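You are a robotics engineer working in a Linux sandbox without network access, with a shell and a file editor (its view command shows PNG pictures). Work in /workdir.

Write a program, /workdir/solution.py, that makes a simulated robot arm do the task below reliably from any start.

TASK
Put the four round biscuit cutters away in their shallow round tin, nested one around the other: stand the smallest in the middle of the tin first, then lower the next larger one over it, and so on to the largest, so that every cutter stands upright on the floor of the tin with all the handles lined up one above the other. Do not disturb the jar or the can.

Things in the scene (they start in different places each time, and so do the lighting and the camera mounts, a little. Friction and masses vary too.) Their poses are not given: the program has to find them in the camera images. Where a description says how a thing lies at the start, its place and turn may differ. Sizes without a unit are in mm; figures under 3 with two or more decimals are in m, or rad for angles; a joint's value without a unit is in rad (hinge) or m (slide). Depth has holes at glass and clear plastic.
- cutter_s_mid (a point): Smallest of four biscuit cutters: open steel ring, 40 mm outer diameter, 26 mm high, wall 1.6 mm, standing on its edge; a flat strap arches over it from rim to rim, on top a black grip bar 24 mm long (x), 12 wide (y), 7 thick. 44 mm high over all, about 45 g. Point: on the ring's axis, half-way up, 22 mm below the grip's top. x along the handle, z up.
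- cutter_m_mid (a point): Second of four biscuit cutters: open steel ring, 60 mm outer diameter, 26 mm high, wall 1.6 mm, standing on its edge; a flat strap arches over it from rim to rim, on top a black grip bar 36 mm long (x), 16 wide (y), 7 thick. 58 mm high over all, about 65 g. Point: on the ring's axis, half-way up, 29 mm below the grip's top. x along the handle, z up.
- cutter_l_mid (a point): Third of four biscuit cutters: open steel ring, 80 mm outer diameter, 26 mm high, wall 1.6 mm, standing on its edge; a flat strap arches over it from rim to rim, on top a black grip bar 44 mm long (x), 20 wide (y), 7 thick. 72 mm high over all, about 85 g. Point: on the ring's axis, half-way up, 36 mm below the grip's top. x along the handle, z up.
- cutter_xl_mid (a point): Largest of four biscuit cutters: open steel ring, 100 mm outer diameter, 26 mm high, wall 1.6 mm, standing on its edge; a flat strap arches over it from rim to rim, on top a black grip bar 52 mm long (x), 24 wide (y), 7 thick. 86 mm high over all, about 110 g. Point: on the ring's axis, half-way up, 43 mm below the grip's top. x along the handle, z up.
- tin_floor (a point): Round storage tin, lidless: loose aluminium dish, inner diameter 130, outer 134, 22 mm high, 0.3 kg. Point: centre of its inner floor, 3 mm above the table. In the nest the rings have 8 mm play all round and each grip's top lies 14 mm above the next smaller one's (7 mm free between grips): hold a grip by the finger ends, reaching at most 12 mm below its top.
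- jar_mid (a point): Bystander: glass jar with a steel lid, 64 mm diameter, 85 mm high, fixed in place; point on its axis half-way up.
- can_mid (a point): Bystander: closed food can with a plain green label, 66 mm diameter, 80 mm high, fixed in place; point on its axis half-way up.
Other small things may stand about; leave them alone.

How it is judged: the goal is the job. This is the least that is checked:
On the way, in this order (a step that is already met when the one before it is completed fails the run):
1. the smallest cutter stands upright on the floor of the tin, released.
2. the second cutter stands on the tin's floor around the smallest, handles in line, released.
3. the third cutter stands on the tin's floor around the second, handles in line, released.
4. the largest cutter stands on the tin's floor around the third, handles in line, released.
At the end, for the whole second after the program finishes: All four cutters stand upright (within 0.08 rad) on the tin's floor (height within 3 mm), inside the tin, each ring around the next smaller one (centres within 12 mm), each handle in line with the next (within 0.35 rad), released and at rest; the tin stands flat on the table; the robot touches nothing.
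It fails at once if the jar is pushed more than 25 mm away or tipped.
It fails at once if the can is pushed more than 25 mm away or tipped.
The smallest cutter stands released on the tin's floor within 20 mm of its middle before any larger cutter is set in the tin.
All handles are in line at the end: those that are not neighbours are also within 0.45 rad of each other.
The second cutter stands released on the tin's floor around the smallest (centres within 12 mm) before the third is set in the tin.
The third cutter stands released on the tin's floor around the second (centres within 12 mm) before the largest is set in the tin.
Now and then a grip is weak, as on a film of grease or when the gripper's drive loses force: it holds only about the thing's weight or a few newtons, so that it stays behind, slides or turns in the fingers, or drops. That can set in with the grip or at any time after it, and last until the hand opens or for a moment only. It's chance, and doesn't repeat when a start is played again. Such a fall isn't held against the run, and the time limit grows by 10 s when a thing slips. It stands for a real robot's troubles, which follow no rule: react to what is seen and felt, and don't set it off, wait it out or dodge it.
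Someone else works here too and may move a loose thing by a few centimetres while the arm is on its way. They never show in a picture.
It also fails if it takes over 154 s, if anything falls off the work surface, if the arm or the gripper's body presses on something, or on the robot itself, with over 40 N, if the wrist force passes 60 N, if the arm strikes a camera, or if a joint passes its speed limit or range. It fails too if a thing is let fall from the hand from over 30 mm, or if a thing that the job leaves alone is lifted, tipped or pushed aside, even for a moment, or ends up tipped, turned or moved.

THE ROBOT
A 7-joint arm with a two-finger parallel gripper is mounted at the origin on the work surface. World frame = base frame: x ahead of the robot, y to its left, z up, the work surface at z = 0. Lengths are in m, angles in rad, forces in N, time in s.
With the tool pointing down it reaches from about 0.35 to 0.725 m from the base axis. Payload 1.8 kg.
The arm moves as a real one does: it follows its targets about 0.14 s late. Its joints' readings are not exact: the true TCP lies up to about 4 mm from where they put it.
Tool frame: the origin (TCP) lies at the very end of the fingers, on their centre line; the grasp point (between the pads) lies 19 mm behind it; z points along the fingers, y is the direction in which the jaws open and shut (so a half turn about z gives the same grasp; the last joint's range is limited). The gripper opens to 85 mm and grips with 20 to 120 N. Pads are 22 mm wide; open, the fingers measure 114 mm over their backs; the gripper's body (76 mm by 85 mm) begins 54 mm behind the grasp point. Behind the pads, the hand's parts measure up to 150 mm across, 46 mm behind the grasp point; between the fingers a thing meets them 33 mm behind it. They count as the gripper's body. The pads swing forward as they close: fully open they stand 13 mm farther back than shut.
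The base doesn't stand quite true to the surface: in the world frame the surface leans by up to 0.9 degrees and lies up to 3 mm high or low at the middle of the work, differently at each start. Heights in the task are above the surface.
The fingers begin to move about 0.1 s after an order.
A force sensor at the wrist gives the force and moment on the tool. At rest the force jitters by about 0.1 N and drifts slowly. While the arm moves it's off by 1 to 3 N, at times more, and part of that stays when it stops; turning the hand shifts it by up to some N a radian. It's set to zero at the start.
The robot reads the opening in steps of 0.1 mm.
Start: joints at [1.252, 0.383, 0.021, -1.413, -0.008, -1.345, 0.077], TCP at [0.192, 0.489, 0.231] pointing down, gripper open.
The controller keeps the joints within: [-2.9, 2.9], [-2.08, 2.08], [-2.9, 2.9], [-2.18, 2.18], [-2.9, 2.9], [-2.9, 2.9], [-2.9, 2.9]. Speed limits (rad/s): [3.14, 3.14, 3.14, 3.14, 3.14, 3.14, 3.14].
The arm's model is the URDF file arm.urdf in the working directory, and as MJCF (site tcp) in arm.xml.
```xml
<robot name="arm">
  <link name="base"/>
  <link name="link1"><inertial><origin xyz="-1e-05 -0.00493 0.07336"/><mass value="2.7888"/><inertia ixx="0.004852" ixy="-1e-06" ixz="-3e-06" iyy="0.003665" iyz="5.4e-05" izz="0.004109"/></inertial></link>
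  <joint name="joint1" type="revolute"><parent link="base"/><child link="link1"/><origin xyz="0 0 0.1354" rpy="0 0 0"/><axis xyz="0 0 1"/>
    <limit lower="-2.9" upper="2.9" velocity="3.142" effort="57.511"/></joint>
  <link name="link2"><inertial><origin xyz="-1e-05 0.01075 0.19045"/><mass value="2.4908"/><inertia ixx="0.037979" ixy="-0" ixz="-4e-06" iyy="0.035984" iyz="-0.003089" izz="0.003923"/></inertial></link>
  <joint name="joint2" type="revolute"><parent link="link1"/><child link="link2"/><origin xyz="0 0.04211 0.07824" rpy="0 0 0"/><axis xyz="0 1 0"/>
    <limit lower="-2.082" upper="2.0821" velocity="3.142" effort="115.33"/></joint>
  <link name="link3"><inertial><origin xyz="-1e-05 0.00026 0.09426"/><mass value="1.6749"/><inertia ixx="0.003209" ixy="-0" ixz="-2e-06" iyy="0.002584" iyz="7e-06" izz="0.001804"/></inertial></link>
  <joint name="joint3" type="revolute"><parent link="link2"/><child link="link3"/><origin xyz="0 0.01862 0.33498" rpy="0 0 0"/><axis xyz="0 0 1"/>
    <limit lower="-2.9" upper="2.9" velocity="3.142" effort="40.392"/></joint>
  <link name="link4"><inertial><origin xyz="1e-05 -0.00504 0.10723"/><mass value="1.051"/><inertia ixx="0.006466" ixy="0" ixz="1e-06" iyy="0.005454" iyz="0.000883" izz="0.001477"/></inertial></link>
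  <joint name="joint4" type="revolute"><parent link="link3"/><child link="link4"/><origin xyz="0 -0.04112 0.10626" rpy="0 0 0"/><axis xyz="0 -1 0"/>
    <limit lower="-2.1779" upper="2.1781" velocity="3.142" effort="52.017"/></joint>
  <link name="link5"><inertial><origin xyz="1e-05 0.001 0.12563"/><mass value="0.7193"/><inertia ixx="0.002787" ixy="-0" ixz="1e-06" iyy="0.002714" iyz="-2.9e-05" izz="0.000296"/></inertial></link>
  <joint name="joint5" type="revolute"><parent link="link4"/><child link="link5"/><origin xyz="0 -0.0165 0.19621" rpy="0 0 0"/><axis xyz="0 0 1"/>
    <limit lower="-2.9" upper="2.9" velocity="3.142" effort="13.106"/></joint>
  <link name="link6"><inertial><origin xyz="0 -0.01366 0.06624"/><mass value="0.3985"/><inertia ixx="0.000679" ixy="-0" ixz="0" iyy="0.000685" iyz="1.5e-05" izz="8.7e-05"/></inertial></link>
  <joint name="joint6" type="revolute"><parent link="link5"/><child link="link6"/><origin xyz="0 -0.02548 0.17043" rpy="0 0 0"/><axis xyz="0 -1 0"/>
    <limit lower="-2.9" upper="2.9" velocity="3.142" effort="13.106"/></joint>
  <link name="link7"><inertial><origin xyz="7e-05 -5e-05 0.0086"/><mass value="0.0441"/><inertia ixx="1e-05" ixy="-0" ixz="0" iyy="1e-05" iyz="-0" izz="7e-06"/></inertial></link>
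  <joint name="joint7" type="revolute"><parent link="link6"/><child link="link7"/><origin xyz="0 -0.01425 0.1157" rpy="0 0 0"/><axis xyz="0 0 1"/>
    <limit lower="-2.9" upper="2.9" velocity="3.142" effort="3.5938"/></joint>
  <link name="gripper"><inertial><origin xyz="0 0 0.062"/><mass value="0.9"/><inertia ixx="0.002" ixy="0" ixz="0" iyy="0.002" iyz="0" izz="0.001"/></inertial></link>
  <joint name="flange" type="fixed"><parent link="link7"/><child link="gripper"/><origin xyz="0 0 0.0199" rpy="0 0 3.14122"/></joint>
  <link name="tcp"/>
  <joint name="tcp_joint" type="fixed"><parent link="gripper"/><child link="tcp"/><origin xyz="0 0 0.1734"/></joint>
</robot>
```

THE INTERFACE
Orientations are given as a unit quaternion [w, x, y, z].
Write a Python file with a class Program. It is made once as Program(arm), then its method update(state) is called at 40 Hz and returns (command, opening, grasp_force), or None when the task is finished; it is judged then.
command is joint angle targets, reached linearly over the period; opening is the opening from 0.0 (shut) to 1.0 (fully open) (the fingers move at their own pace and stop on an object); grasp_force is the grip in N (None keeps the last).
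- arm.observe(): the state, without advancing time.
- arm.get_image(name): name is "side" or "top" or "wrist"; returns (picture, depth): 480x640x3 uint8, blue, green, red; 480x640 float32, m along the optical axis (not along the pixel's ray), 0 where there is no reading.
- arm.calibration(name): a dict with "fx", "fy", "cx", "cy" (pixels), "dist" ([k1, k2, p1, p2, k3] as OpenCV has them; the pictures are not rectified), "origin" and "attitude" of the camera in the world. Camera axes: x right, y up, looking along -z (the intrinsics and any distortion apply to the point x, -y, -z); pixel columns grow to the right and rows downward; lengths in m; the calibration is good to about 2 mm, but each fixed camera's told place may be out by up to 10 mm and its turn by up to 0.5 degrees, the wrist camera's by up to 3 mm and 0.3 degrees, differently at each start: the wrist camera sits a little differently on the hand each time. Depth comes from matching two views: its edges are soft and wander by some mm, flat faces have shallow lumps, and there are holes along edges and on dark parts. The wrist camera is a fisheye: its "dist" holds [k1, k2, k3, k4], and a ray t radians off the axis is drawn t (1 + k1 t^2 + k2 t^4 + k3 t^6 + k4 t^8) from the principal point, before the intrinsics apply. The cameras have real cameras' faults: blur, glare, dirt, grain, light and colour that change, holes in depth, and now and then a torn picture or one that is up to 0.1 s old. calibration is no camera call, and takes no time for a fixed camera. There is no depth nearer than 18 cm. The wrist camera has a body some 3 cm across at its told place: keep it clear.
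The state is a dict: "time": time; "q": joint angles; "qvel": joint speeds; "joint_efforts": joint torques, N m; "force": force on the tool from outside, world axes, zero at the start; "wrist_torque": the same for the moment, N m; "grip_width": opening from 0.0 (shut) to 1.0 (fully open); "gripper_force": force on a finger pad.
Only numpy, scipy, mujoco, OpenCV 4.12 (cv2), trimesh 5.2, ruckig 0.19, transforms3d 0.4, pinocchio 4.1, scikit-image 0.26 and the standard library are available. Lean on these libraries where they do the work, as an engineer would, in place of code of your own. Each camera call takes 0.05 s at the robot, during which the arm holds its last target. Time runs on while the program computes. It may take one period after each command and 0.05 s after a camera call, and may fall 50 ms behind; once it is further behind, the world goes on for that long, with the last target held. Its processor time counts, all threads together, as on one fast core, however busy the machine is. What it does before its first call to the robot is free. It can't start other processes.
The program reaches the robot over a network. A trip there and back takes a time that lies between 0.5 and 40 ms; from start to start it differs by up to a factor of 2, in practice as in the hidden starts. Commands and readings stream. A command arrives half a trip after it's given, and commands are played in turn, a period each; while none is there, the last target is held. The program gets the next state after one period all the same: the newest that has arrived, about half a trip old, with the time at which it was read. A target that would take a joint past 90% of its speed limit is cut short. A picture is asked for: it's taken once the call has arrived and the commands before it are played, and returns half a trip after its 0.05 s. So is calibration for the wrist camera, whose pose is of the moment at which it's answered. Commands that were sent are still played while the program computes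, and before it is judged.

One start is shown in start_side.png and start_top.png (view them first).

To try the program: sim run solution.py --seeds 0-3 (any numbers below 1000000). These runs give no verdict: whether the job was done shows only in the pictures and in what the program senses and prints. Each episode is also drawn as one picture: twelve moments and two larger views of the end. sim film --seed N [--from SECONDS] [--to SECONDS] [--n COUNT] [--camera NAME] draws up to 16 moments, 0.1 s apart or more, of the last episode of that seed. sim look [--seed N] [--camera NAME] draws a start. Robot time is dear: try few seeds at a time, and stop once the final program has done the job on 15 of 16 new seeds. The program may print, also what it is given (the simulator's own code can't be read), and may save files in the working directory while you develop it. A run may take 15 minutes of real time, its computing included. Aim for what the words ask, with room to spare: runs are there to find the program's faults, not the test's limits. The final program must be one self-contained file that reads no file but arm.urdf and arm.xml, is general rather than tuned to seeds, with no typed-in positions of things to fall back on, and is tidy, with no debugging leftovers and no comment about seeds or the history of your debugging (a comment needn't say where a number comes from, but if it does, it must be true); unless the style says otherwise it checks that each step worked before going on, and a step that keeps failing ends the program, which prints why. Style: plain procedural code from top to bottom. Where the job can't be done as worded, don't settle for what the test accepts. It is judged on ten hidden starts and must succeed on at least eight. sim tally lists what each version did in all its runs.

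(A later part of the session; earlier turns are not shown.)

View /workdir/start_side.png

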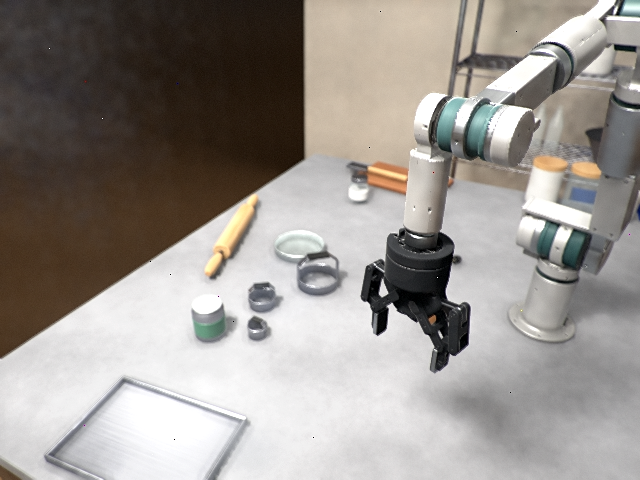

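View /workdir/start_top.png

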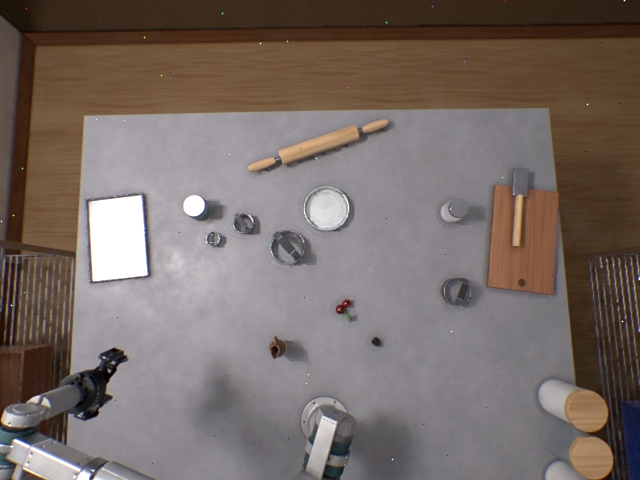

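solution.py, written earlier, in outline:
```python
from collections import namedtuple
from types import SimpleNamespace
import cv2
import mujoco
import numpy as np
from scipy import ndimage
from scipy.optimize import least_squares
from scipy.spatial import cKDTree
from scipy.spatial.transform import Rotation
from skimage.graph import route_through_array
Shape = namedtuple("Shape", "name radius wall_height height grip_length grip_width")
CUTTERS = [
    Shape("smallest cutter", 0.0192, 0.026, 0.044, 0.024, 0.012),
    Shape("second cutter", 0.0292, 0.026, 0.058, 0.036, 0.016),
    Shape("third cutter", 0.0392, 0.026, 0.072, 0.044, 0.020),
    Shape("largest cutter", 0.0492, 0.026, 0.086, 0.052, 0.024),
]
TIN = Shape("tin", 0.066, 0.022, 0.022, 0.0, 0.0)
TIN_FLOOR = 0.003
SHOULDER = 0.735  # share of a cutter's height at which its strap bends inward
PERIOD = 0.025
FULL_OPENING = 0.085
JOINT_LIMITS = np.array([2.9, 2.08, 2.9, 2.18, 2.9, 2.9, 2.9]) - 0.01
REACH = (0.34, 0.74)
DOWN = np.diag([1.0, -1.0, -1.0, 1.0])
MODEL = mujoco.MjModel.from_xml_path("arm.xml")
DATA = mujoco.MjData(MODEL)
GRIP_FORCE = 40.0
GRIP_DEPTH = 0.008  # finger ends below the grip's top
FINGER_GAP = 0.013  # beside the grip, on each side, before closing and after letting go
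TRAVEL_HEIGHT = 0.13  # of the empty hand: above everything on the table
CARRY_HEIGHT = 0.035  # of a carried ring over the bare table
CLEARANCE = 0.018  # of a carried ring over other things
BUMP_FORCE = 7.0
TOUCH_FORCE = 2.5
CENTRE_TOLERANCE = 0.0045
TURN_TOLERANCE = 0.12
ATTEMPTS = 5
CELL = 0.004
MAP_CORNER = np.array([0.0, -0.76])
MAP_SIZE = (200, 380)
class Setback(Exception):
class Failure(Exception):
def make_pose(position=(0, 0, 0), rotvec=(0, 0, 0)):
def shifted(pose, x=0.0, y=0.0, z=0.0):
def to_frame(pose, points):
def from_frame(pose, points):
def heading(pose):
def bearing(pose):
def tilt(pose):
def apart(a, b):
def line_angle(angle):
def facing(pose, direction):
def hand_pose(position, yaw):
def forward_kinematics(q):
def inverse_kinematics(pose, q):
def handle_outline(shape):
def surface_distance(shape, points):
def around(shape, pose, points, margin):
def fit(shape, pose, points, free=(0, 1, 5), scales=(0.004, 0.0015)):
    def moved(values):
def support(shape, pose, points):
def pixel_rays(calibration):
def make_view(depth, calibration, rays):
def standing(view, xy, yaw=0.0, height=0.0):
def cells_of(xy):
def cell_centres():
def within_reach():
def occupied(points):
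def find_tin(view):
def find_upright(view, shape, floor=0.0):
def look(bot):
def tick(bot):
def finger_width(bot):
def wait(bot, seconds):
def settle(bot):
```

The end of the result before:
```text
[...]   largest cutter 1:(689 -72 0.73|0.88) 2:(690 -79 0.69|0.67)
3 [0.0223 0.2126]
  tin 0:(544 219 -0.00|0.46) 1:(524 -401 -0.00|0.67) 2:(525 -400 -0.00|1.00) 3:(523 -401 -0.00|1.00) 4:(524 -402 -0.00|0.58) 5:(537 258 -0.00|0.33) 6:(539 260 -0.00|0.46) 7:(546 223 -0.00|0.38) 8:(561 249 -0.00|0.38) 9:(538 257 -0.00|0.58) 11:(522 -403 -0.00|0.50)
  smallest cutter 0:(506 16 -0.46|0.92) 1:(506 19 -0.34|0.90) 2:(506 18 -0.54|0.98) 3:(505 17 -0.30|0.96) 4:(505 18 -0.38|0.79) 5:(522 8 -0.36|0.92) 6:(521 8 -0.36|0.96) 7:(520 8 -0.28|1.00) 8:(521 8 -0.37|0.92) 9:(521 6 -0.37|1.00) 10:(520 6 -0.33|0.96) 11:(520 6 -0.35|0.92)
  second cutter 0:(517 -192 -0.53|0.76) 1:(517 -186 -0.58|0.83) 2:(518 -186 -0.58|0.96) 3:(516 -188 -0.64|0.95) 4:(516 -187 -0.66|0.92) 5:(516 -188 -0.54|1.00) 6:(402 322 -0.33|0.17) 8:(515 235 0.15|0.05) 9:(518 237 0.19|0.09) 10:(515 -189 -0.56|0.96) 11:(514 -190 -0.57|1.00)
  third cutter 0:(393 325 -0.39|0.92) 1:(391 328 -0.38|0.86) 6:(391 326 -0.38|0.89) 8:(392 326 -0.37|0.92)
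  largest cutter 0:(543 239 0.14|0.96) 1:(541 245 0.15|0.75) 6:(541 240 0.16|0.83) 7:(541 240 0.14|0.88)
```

```bash
cd /workdir; sed -i 's/^REACH = .*/REACH = (0.34, 0.77)/' solution.py
cat > dev/hook.py <<'E'

import pickle as _p, time as _t, os as _os
_P=Program
class _Arm:
    def __init__(s,a): s.a=a; s.rec=[]; s.im=None; s.owner=None
    def observe(s): return s.a.observe()
    def get_image(s,n):
        s.im=s.a.get_image(n); return s.im
    def calibration(s,n):
        c=s.a.calibration(n)
        if s.im is not None:
            b=s.owner.bot; s.rec.append((c,s.im,b.state,b.held and b.held.name,{k.name:v for k,v in b.poses.items()})); s.im=None
        return c
class Program(_P):
    def __init__(s,arm):
        s.a=_Arm(arm); s.a.owner=s; s.log=[]; super().__init__(s.a)
    def update(s,st):
        try: r=super().update(st)
        except Exception:
            import traceback; print(traceback.format_exc()); r=None
        s.log.append((st,r))
        if r is None:
            n='data/r_%d_%d.pkl'%(_t.time()%100000,abs(s.log[0][0]['q'][0])*1e6%1000); _p.dump((s.a.rec,s.log),open(n,'wb')); print(n)
        return r
E
cat > dev/run.sh <<'E'
cd /workdir; cat solution.py dev/hook.py $2 > dev/rec.py; sim run dev/rec.py --seeds $1
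E
bash dev/run.sh 2-3
```

```text
seed 2: ran (65.23 s, 0.84 s of it while the program computed)
  peaks (forces smoothed over 0.04 s; joint_speed as a share of its limit): {'wrist_N': 4.47, 'joint_speed': 0.33}; upsets: ['cutter_s was moved 19 mm at 10.2 s']
  printed:
    dict_values([np.float64(1.0), np.float64(1.0), np.float64(0.9583333333333334), np.float64(0.9166666666666666), np.float64(0.875)]) [array([ 0.524, -0.403]), array([0.505, 0.016]), array([ 0.517, -0.189]), array([0.392, 0.326]), array([0.542, 0.241])]
    locate smallest cutter 1.0 (array([ 5.203e-01,  8.800e-03, -1.000e-04]), np.float64(2.698))
    locate smallest cutter 1.0 (array([5.209e-01, 8.900e-03, 1.000e-04]), np.float64(2.763))
    gripped 0.010430913348946138 42.24139988422394 [-0.19807212  0.01281991  1.82439175]
    tin (array([[ 9.99993277e-01, -6.37990672e-06, -3.66680260e-03,
             5.24292193e-01],
           [-6.37990672e-06,  9.99993945e-01, -3.47979789e-03,
            -4.01625207e-01],
           [ 3.66680260e-03,  3.47979789e-03,  9.99987223e-01,
            -4.08417846e-03],
           [ 0.00000000e+00,  0.00000000e+00,  0.00000000e+00,
             1.00000000e+00]]), np.float64(0.9166666666666666)) [ 0.52411152 -0.40330637 -0.00311248]
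    touch [ 0.0002 -0.0006 -0.0007]
    locate smallest cutter 1.0 (array([ 0.5231, -0.4055, -0.0008]), np.float64(2.462))
    placed [-0.001  -0.0022 -0.0007] [ 0.00070343  0.00164435 -0.00364504] 22.0917
    locate second cutter 0.9166666666666666 (array([ 0.5161, -0.1873, -0.0021]), np.float64(2.524))
    gripped 0.014342505854800939 42.271599769592285 [-0.36414181 -0.10684777  2.14660954]
    tin (array([[ 9.99995094e-01, -3.82705864e-06, -3.13254395e-03,
             5.24198860e-01],
           [-3.82705864e-06,  9.99997015e-01, -2.44340932e-03,
            -4.02329775e-01],
           [ 3.13254395e-03,  2.44340932e-03,  9.99992108e-01,
            -4.08168012e-03],
           [ 0.00000000e+00,  0.00000000e+00,  0.00000000e+00,
             1.00000000e+00]]), np.float64(0.8333333333333334)) [ 0.52411152 -0.40330637 -0.00311248]
    touch [ 0.0003 -0.0004 -0.0009]
    locate second cutter 0.9166666666666666 (array([ 0.5231, -0.4051, -0.0008]), np.float64(2.472))
    placed [-0.001  -0.0018 -0.0007] [ 0.00066403  0.00176841 -0.00366086] 33.1917
    locate third cutter 0.9166666666666666 (array([0.3887, 0.3279, 0.0029]), np.float64(2.737))
    gripped 0.018384484777517564 42.112221121788025 [-0.6025759  -0.1706064   3.38863736]
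    tin (array([[ 9.99995274e-01, -3.92745598e-06, -3.07452134e-03,
             5.24413165e-01],
           [-3.92745598e-06,  9.99996736e-01, -2.55483040e-03,
            -4.02266347e-01],
           [ 3.07452134e-03,  2.55483040e-03,  9.99992010e-01,
            -4.22027464e-03],
           [ 0.00000000e+00,  0.00000000e+00,  0.00000000e+00,
             1.00000000e+00]]), np.float64(0.9166666666666666)) [ 0.52411152 -0.40330637 -0.00311248]
    touch [-0.     -0.0002 -0.0008]
    locate third cutter 0.9166666666666666 (array([ 0.5232, -0.4054, -0.0008]), np.float64(2.534))
    placed [-0.0009 -0.0021 -0.0007] [ 0.00057219  0.00174292 -0.0036936 ] 48.7333
    locate largest cutter 0.9166666666666666 (array([0.5402, 0.241 , 0.0024]), np.float64(-2.963))
    gripped 0.022426463700234198 42.47339487075806 [-0.33452398  0.10587432  1.79394333]
    tin (array([[ 9.99993689e-01, -4.95594811e-06, -3.55261798e-03,
             5.24496883e-01],
           [-4.95594811e-06,  9.99996108e-01, -2.79001168e-03,
            -4.02437721e-01],
           [ 3.55261798e-03,  2.79001168e-03,  9.99989797e-01,
            -4.28501283e-03],
           [ 0.00000000e+00,  0.00000000e+00,  0.00000000e+00,
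             1.00000000e+00]]), np.float64(0.9166666666666666)) [ 0.52411152 -0.40330637 -0.00311248]
    touch [ 0.0001  0.     -0.0008]
    locate largest cutter 0.9166666666666666 (array([ 0.523 , -0.405 , -0.0011]), np.float64(2.446))
    placed [-0.0011 -0.0017 -0.0009] [ 0.0006479   0.00155985 -0.00393422] 63.7833
    data/r_17954_778.pkl
seed 3: ran (65.18 s, 1.04 s of it while the program computed)
  peaks (forces smoothed over 0.04 s; joint_speed as a share of its limit): {'wrist_N': 4.1, 'joint_speed': 0.62}; upsets: ['cutter_s was moved 25 mm at 11.0 s']
  printed:
    dict_values([np.float64(1.0), np.float64(0.9112341234803939), np.float64(0.9166666666666666), np.float64(0.9583333333333334), np.float64(0.9583333333333334)]) [array([0.447, 0.035]), array([0.373, 0.284]), array([ 0.383, -0.365]), array([0.622, 0.24 ]), array([ 0.524, -0.213])]
    locate smallest cutter 0.9474744358526708 (array([ 0.3592,  0.3041, -0.0008]), np.float64(-2.944))
    locate smallest cutter 1.0 (array([ 0.359 ,  0.3045, -0.0008]), np.float64(-2.913))
    gripped 0.010170140515222484 41.35610818862915 [-0.33537566 -0.0337451   2.51680266]
    tin (array([[ 9.99835833e-01, -6.07011504e-05, -1.81191516e-02,
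             4.47447736e-01],
           [-6.07011504e-05,  9.99977556e-01, -6.69959475e-03,
             3.34151420e-02],
           [ 1.81191516e-02,  6.69959475e-03,  9.99813388e-01,
            -7.60261315e-04],
           [ 0.00000000e+00,  0.00000000e+00,  0.00000000e+00,
             1.00000000e+00]]), np.float64(0.9166666666666666)) [ 0.44733825  0.03491994 -0.00121535]
    touch [0.     0.     0.0007]
    locate smallest cutter 1.0 (array([0.4474, 0.0338, 0.0022]), np.float64(-3.034))
    placed [ 0.     -0.0011  0.0004] [-0.00022463 -0.00203627 -0.00260656] 24.0667
    locate second cutter 0.9166666666666666 (array([ 0.3827, -0.3661, -0.0031]), np.float64(2.717))
    gripped 0.014212119437939113 41.34295642375946 [-0.032535   -0.36177569  2.10860548]
    tin (array([[ 9.99835302e-01, -5.74413856e-05, -1.81484584e-02,
             4.47081035e-01],
           [-5.74413856e-05,  9.99979966e-01, -6.32958223e-03,
             3.35232873e-02],
           [ 1.81484584e-02,  6.32958223e-03,  9.99815268e-01,
            -7.60146686e-04],
           [ 0.00000000e+00,  0.00000000e+00,  0.00000000e+00,
             1.00000000e+00]]), np.float64(0.9166666666666666)) [ 0.44733825  0.03491994 -0.00121535]
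    touch [-0.      0.0001  0.0009]
    locate second cutter 0.9166666666666666 (array([0.4478, 0.0336, 0.0022]), np.float64(-3.05))
    placed [ 0.0005 -0.0013  0.0004] [-0.00022377 -0.00184911 -0.00264095] 37.325
    locate third cutter 0.9166666666666666 (array([0.6214, 0.241 , 0.0029]), np.float64(-2.852))
    gripped 0.01825409836065574 41.39697968959808 [-0.69286225 -0.03711182  0.71205235]
    tin (array([[ 9.99831754e-01, -5.39737405e-05, -1.83428691e-02,
             4.46962505e-01],
           [-5.39737405e-05,  9.99982685e-01, -5.88443745e-03,
             3.32935716e-02],
           [ 1.83428691e-02,  5.88443745e-03,  9.99814439e-01,
            -7.69355612e-04],
           [ 0.00000000e+00,  0.00000000e+00,  0.00000000e+00,
             1.00000000e+00]]), np.float64(0.9166666666666666)) [ 0.44733825  0.03491994 -0.00121535]
    touch [0.0002 0.0001 0.0007]
    locate third cutter 0.9583333333333334 (array([0.448 , 0.0333, 0.0022]), np.float64(-3.026))
    placed [ 0.0007 -0.0016  0.0004] [-0.00020053 -0.00195398 -0.00262887] 50.6583
    locate largest cutter 0.9166666666666666 (array([ 0.5246, -0.2127, -0.0006]), np.float64(0.815))
    gripped 0.022296077283372368 41.383219957351685 [-0.02186443  0.23515649  2.18132653]
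    tin (array([[ 9.99834919e-01, -5.52632012e-05, -1.81695260e-02,
             4.47264486e-01],
           [-5.52632012e-05,  9.99981500e-01, -6.08250635e-03,
             3.33752963e-02],
           [ 1.81695260e-02,  6.08250635e-03,  9.99816419e-01,
            -7.62924433e-04],
           [ 0.00000000e+00,  0.00000000e+00,  0.00000000e+00,
             1.00000000e+00]]), np.float64(0.875)) [ 0.44733825  0.03491994 -0.00121535]
    touch [ 0.0002 -0.0002  0.0007]
    locate largest cutter 0.9166666666666666 (array([0.4485, 0.0333, 0.0024]), np.float64(-3.068))
    placed [ 0.0011 -0.0016  0.0006] [ 6.51502695e-05 -1.72534177e-03 -2.45302117e-03] 63.8083
    data/r_17956_788.pkl
seed 2 drawn, picture: /workdir/pics/film_8_2.png
seed 3 drawn, picture: /workdir/pics/film_8_3.png
2 run
```

View /workdir/pics/film_8_2.png

```bash
cd /workdir; cat > dev/show.py <<'E'
import sys,pickle,cv2,numpy as np; sys.path.insert(0,'.')
import solution as S
rec,log=pickle.load(open(sys.argv[1],'rb'))
idx=[int(a) for a in sys.argv[2:]] or [i for i,r in enumerate(rec) if r[3]]
rays=S.pixel_rays(rec[0][0]); rows=[]
for i in idx:
    c,(im,D),st,held,poses=rec[i]
    R=S.Rotation.from_quat(c['attitude'],scalar_first=True).as_matrix()
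    H=((rays*D.reshape(-1,1))@R.T+c['origin'])[:,2].reshape(480,640)
    C=cv2.applyColorMap(np.clip((H+.01)/.15*255,0,255).astype('u1'),cv2.COLORMAP_TURBO);C[D==0]=0
    im=im.copy(); cv2.putText(im,'%d t=%.1f'%(i,st['time']),(5,20),0,.6,(0,255,255))
    rows.append(np.hstack([im,C]))
cv2.imwrite('dev/a.png',np.vstack(rows))
print([(i,round(r[2]['time'],1),r[3]) for i,r in enumerate(rec)])
E
python dev/show.py data/r_17954_778.pkl
```

View /workdir/dev/a.png

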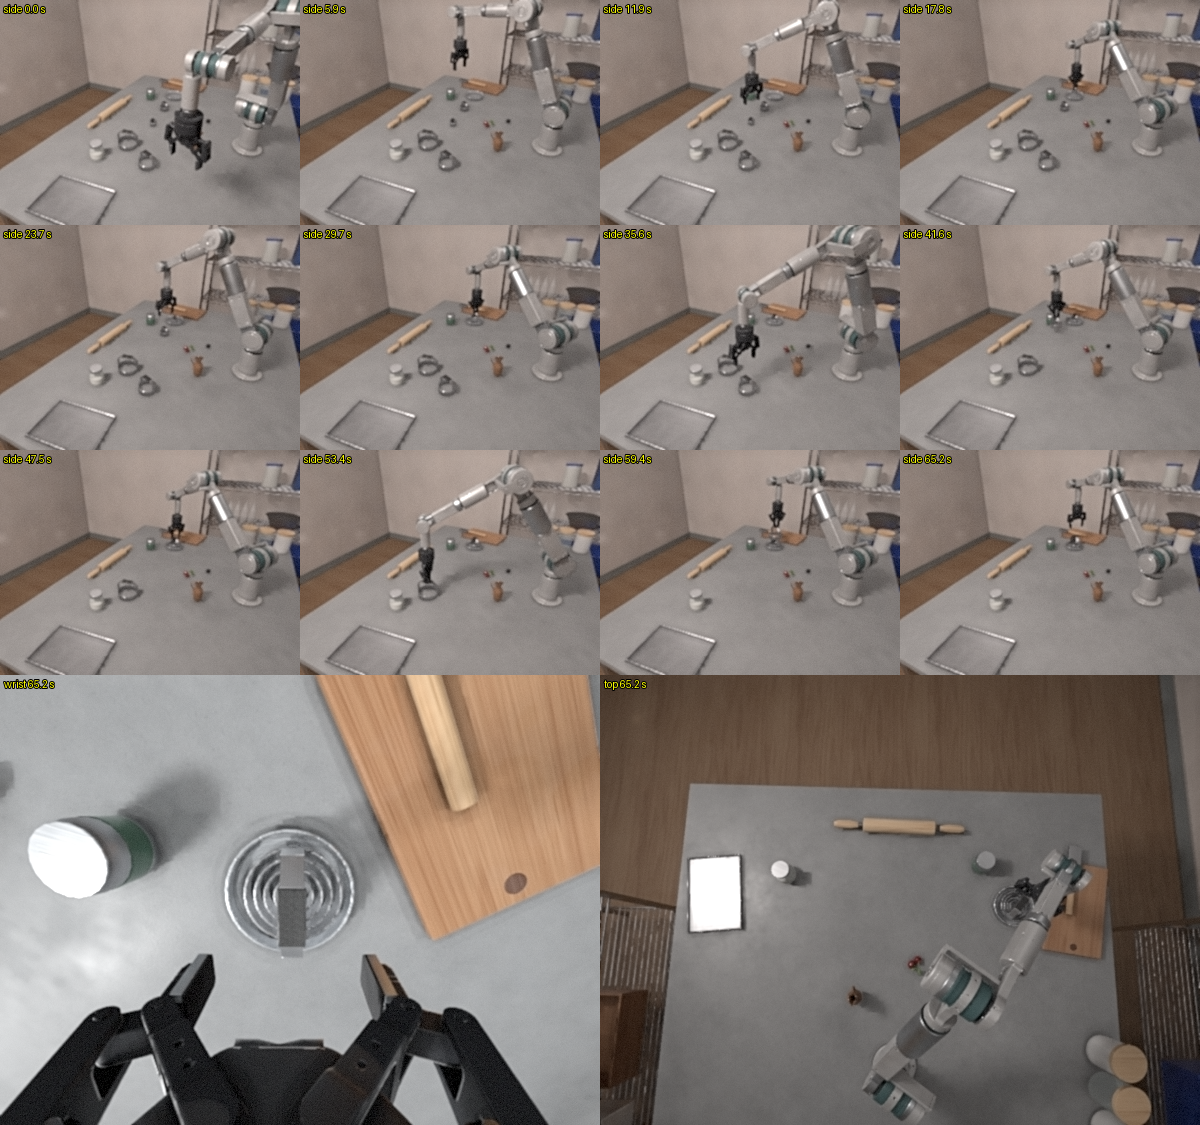

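```text
[(0, 1.8, None), (1, 4.1, None), (2, 6.7, None), (3, 9.0, None), (4, 11.0, None), (5, 12.1, None), (6, 18.1, 'smallest cutter'), (7, 22.0, None), (8, 23.5, None), (9, 28.4, 'second cutter'), (10, 33.1, None), (11, 36.2, None), (12, 43.7, 'third cutter'), (13, 48.6, None), (14, 51.3, None), (15, 58.4, 'largest cutter'), (16, 63.6, None)]
```

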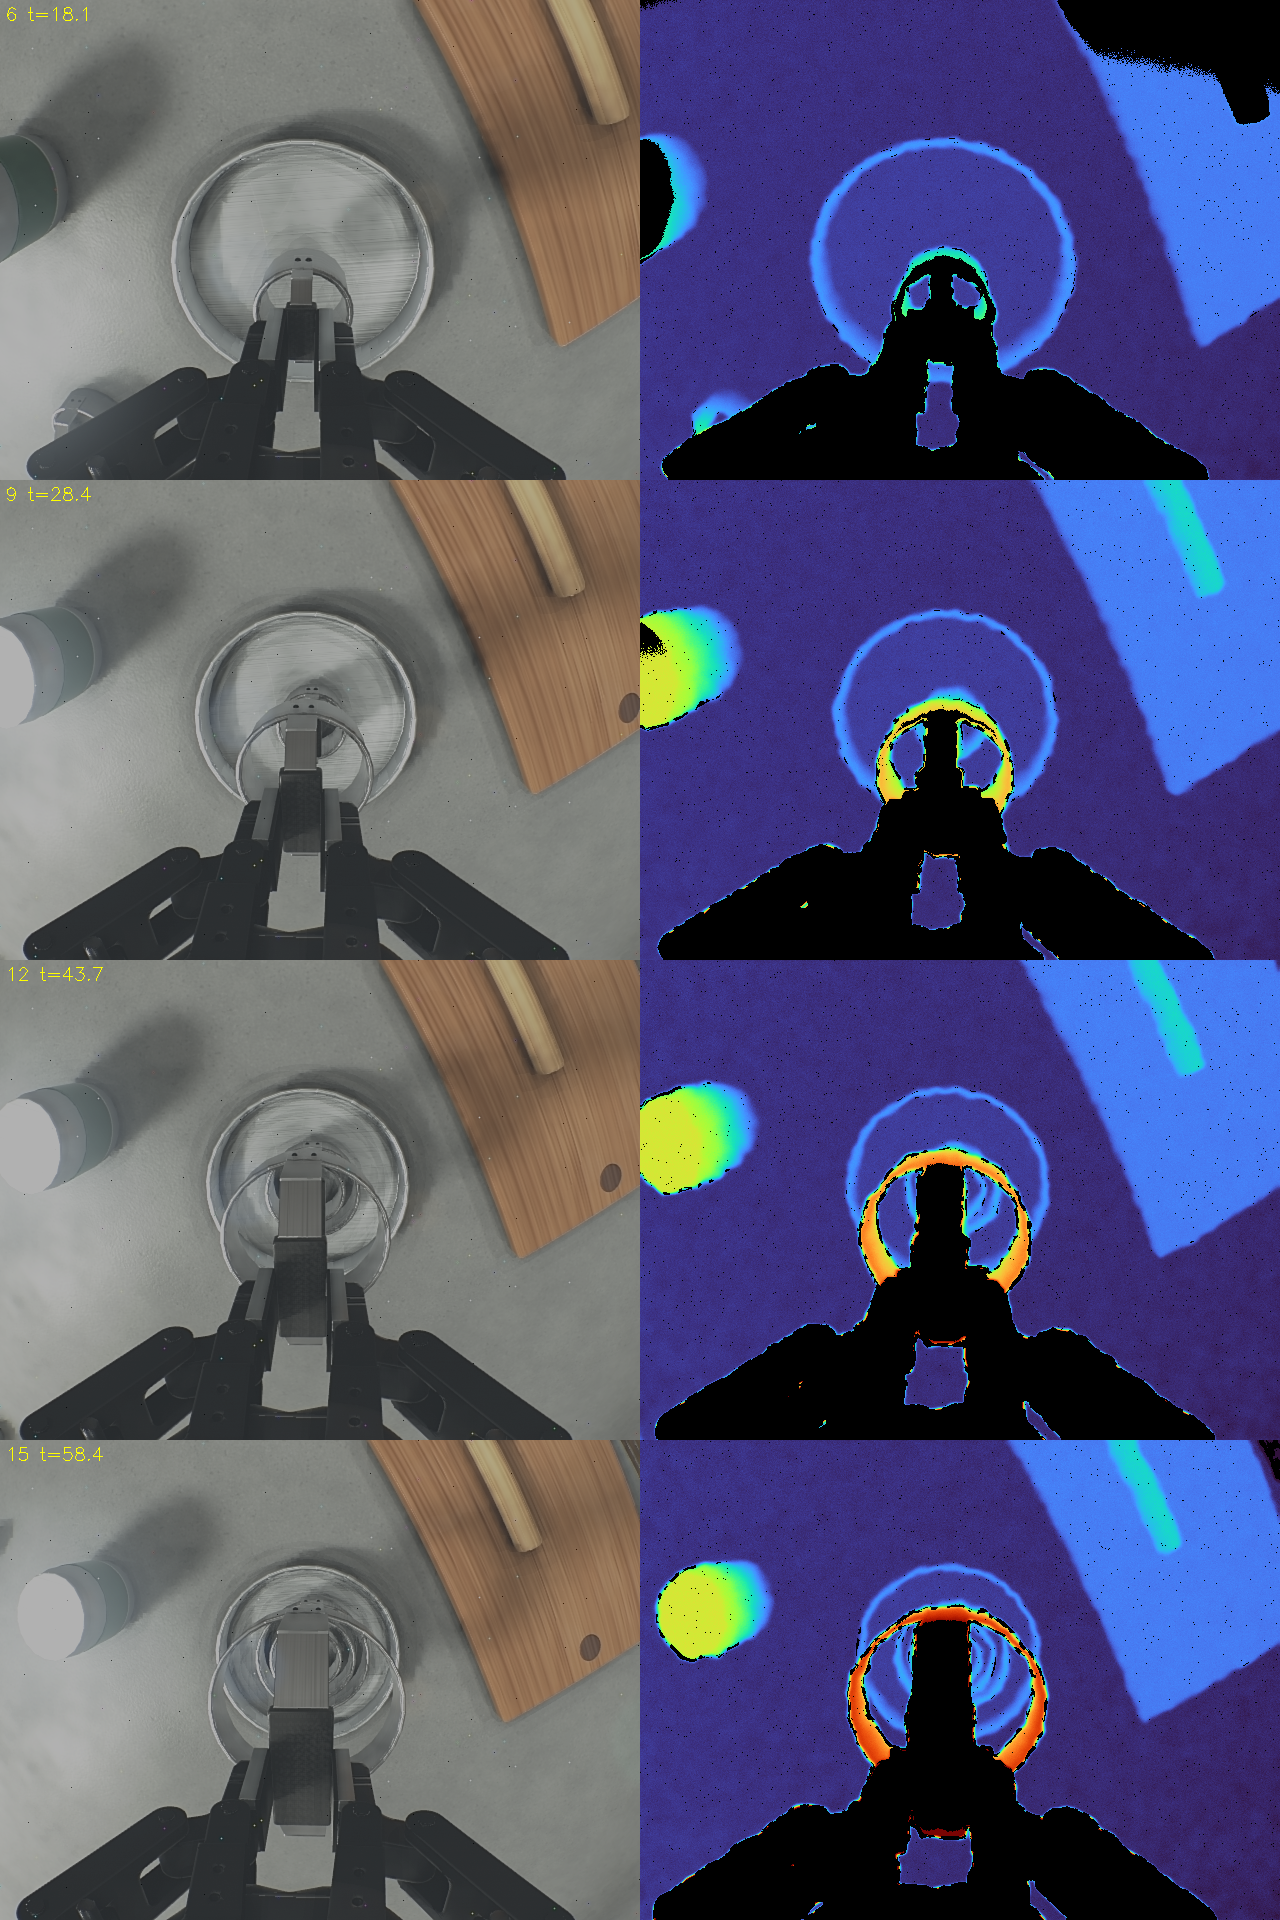

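```bash
cd /workdir; cat > dev/t2.py <<'E'
import sys,pickle,glob; sys.path.insert(0,'.')
from solution import *
np.set_printoptions(precision=1,suppress=True,linewidth=150)
for f in sorted(glob.glob('data/r_*')):
    rec,log=pickle.load(open(f,'rb')); rays=pixel_rays(rec[0][0])
    for i,(c,(im,D),st,held,poses) in enumerate(rec):
        if not held: continue
        k=[s.name for s in CUTTERS].index(held); s=CUTTERS[k]
        v=make_view(D,c,rays); hand=forward_kinematics(st['q'])
        nom=hand@DOWN@make_pose((0,0,-(s.height-GRIP_DEPTH)))
        out=[]
        for d in ((0,0),(.005,-.005),(-.006,.003)):
            p=fit(s,nom@make_pose((*d,0)),v.points,(0,1)); out.append(to_frame(nom,p[:3,3])*1e3)
        p=fit(s,nom,v.points,(0,1,2)); out.append(to_frame(nom,p[:3,3])*1e3)
        n=(surface_distance(s,to_frame(p,v.points))<.002).sum()
        nxt=rec[i+1]; v2=make_view(nxt[1][1],nxt[0],rays); p2,_=find_upright(v2,s,.003)
        print(k,*out,n,'after',to_frame(nom,p2[:3,3])*1e3)
        if k:
            inn=CUTTERS[k-1]; q=poses[inn.name]; low=v.points[v.heights<.03]
            for d in ((0,0),(.01,0),(-.01,0),(0,.01),(0,-.01),(.02,0),(-.02,0),(0,.02)):
                q0=q@make_pose((*d,0)); p=fit(inn,q0,low,(0,1))
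                print('      ',d,to_frame(q,p[:3,3])*1e3,(surface_distance(inn,to_frame(q0,low))<.003).sum(),(surface_distance(inn,to_frame(p,low))<.003).sum())
E
python dev/t2.py
```

```text
0 [-0.9 -1.8  0. ] [-0.9 -1.8  0. ] [-0.9 -1.8  0. ] [ -1.3  -1.8 -10.7] 639 after [  0.3  -3.4 -33.8]
1 [-0.4 -2.5 -0. ] [-0.4 -2.4 -0. ] [-0.4 -2.5 -0. ] [-0.5 -2.4 -0.6] 2408 after [  0.3  -3.5 -64.4]
       (0, 0) [-0.2  0.3 -0. ] 835 843
       (0.01, 0) [-0.2  0.3 -0. ] 248 843
       (-0.01, 0) [-0.2  0.3  0. ] 111 843
       (0, 0.01) [-0.2  0.3  0. ] 316 843
       (0, -0.01) [-0.2  0.3  0. ] 232 843
       (0.02, 0) [15.1 -4.  -0. ] 198 317
       (-0.02, 0) [-36.8   2.   -0. ] 57 281
       (0, 0.02) [-0.2  0.3  0. ] 288 843
2 [ 1.1 -2.3  0. ] [ 1.1 -2.3 -0. ] [ 1.1 -2.3 -0. ] [ 1.1 -2.3 -0.6] 3587 after [  0.6  -4.  -76.7]
       (0, 0) [-0.6  0.4  0. ] 1121 1122
       (0.01, 0) [-0.6  0.4 -0. ] 588 1120
       (-0.01, 0) [-0.7  0.4  0. ] 444 1121
       (0, 0.01) [-0.7  0.4  0. ] 321 1121
       (0, -0.01) [-0.7  0.4 -0. ] 530 1118
       (0.02, 0) [ 0.3 -0.2 -0. ] 476 1118
       (-0.02, 0) [-0.8  0.1  0. ] 210 1122
       (0, 0.02) [-0.7  0.4  0. ] 199 1121
3 [ 0.5 -2.4 -0. ] [ 0.5 -2.4 -0. ] [ 0.5 -2.4 -0. ] [ 0.5 -2.4 -0.8] 3898 after [  0.1  -3.1 -93. ]
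       (0, 0) [-0.8  0.1  0. ] 1368 1385
       (0.01, 0) [-0.8  0.1 -0. ] 741 1385
       (-0.01, 0) [-0.9  0.1  0. ] 723 1385
       (0, 0.01) [-0.8  0.1  0. ] 352 1385
       (0, -0.01) [-0.8  0.1  0. ] 728 1384
       (0.02, 0) [ 8.6 -5.1 -0. ] 657 888
       (-0.02, 0) [-27.1  -3.2  -0. ] 455 847
       (0, 0.02) [-16.7  20.3  -0. ] 190 830
0 [-1.3 -1.2 -0. ] [-1.3 -1.2  0. ] [-1.3 -1.2  0. ] [-1.7 -1.2 -9.3] 440 after [  -2.5   -1.9 -114.3]
1 [ 0.  -1.4 -0. ] [ 0.  -1.4 -0. ] [ 0.  -1.4  0. ] [-0.  -1.4 -0.8] 2324 after [  -1.6   -1.2 -114.3]
       (0, 0) [-0.1 -0.1  0. ] 662 658
       (0.01, 0) [-0.1 -0.1 -0. ] 154 658
       (-0.01, 0) [-0.1 -0.1  0. ] 191 658
       (0, 0.01) [-0.1 -0.1 -0. ] 232 658
       (0, -0.01) [-0.1 -0.1  0. ] 164 658
       (0.02, 0) [ 1.5  1.1 -0. ] 14 628
       (-0.02, 0) [-32.   -1.2   0. ] 176 192
       (0, 0.02) [-0.1 -0.   0. ] 167 659
2 [ 0.5 -1.8 -0. ] [ 0.5 -1.8 -0. ] [ 0.5 -1.8  0. ] [ 0.5 -1.8 -0.5] 3292 after [  -1.6   -1.7 -114.3]
       (0, 0) [-0.3 -1.  -0. ] 938 920
       (0.01, 0) [-0.3 -1.1  0. ] 387 920
       (-0.01, 0) [-0.3 -1.  -0. ] 263 920
       (0, 0.01) [-0.3 -0.9  0. ] 250 918
       (0, -0.01) [-0.3 -1.  -0. ] 455 921
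       (0.02, 0) [22.7 -5.6 -0. ] 342 407
       (-0.02, 0) [-0.3 -1.   0. ] 136 920
       (0, 0.02) [-0.3 -1.  -0. ] 144 920
3 [ 0.7 -1.8  0. ] [ 0.7 -1.8  0. ] [ 0.7 -1.8  0. ] [ 0.7 -1.8 -1.1] 3921 after [  -1.2   -1.8 -114.2]
       (0, 0) [-2.1 -0.7 -0. ] 1101 1138
       (0.01, 0) [-2.1 -0.7  0. ] 591 1138
       (-0.01, 0) [-2.1 -0.7 -0. ] 538 1138
       (0, 0.01) [-2.1 -0.7  0. ] 240 1139
       (0, -0.01) [-2.1 -0.8 -0. ] 544 1137
       (0.02, 0) [ 8.1 -5.3 -0. ] 455 678
       (-0.02, 0) [-27.2  -2.1   0. ] 383 731
       (0, 0.02) [-17.6  22.3  -0. ] 142 750
```

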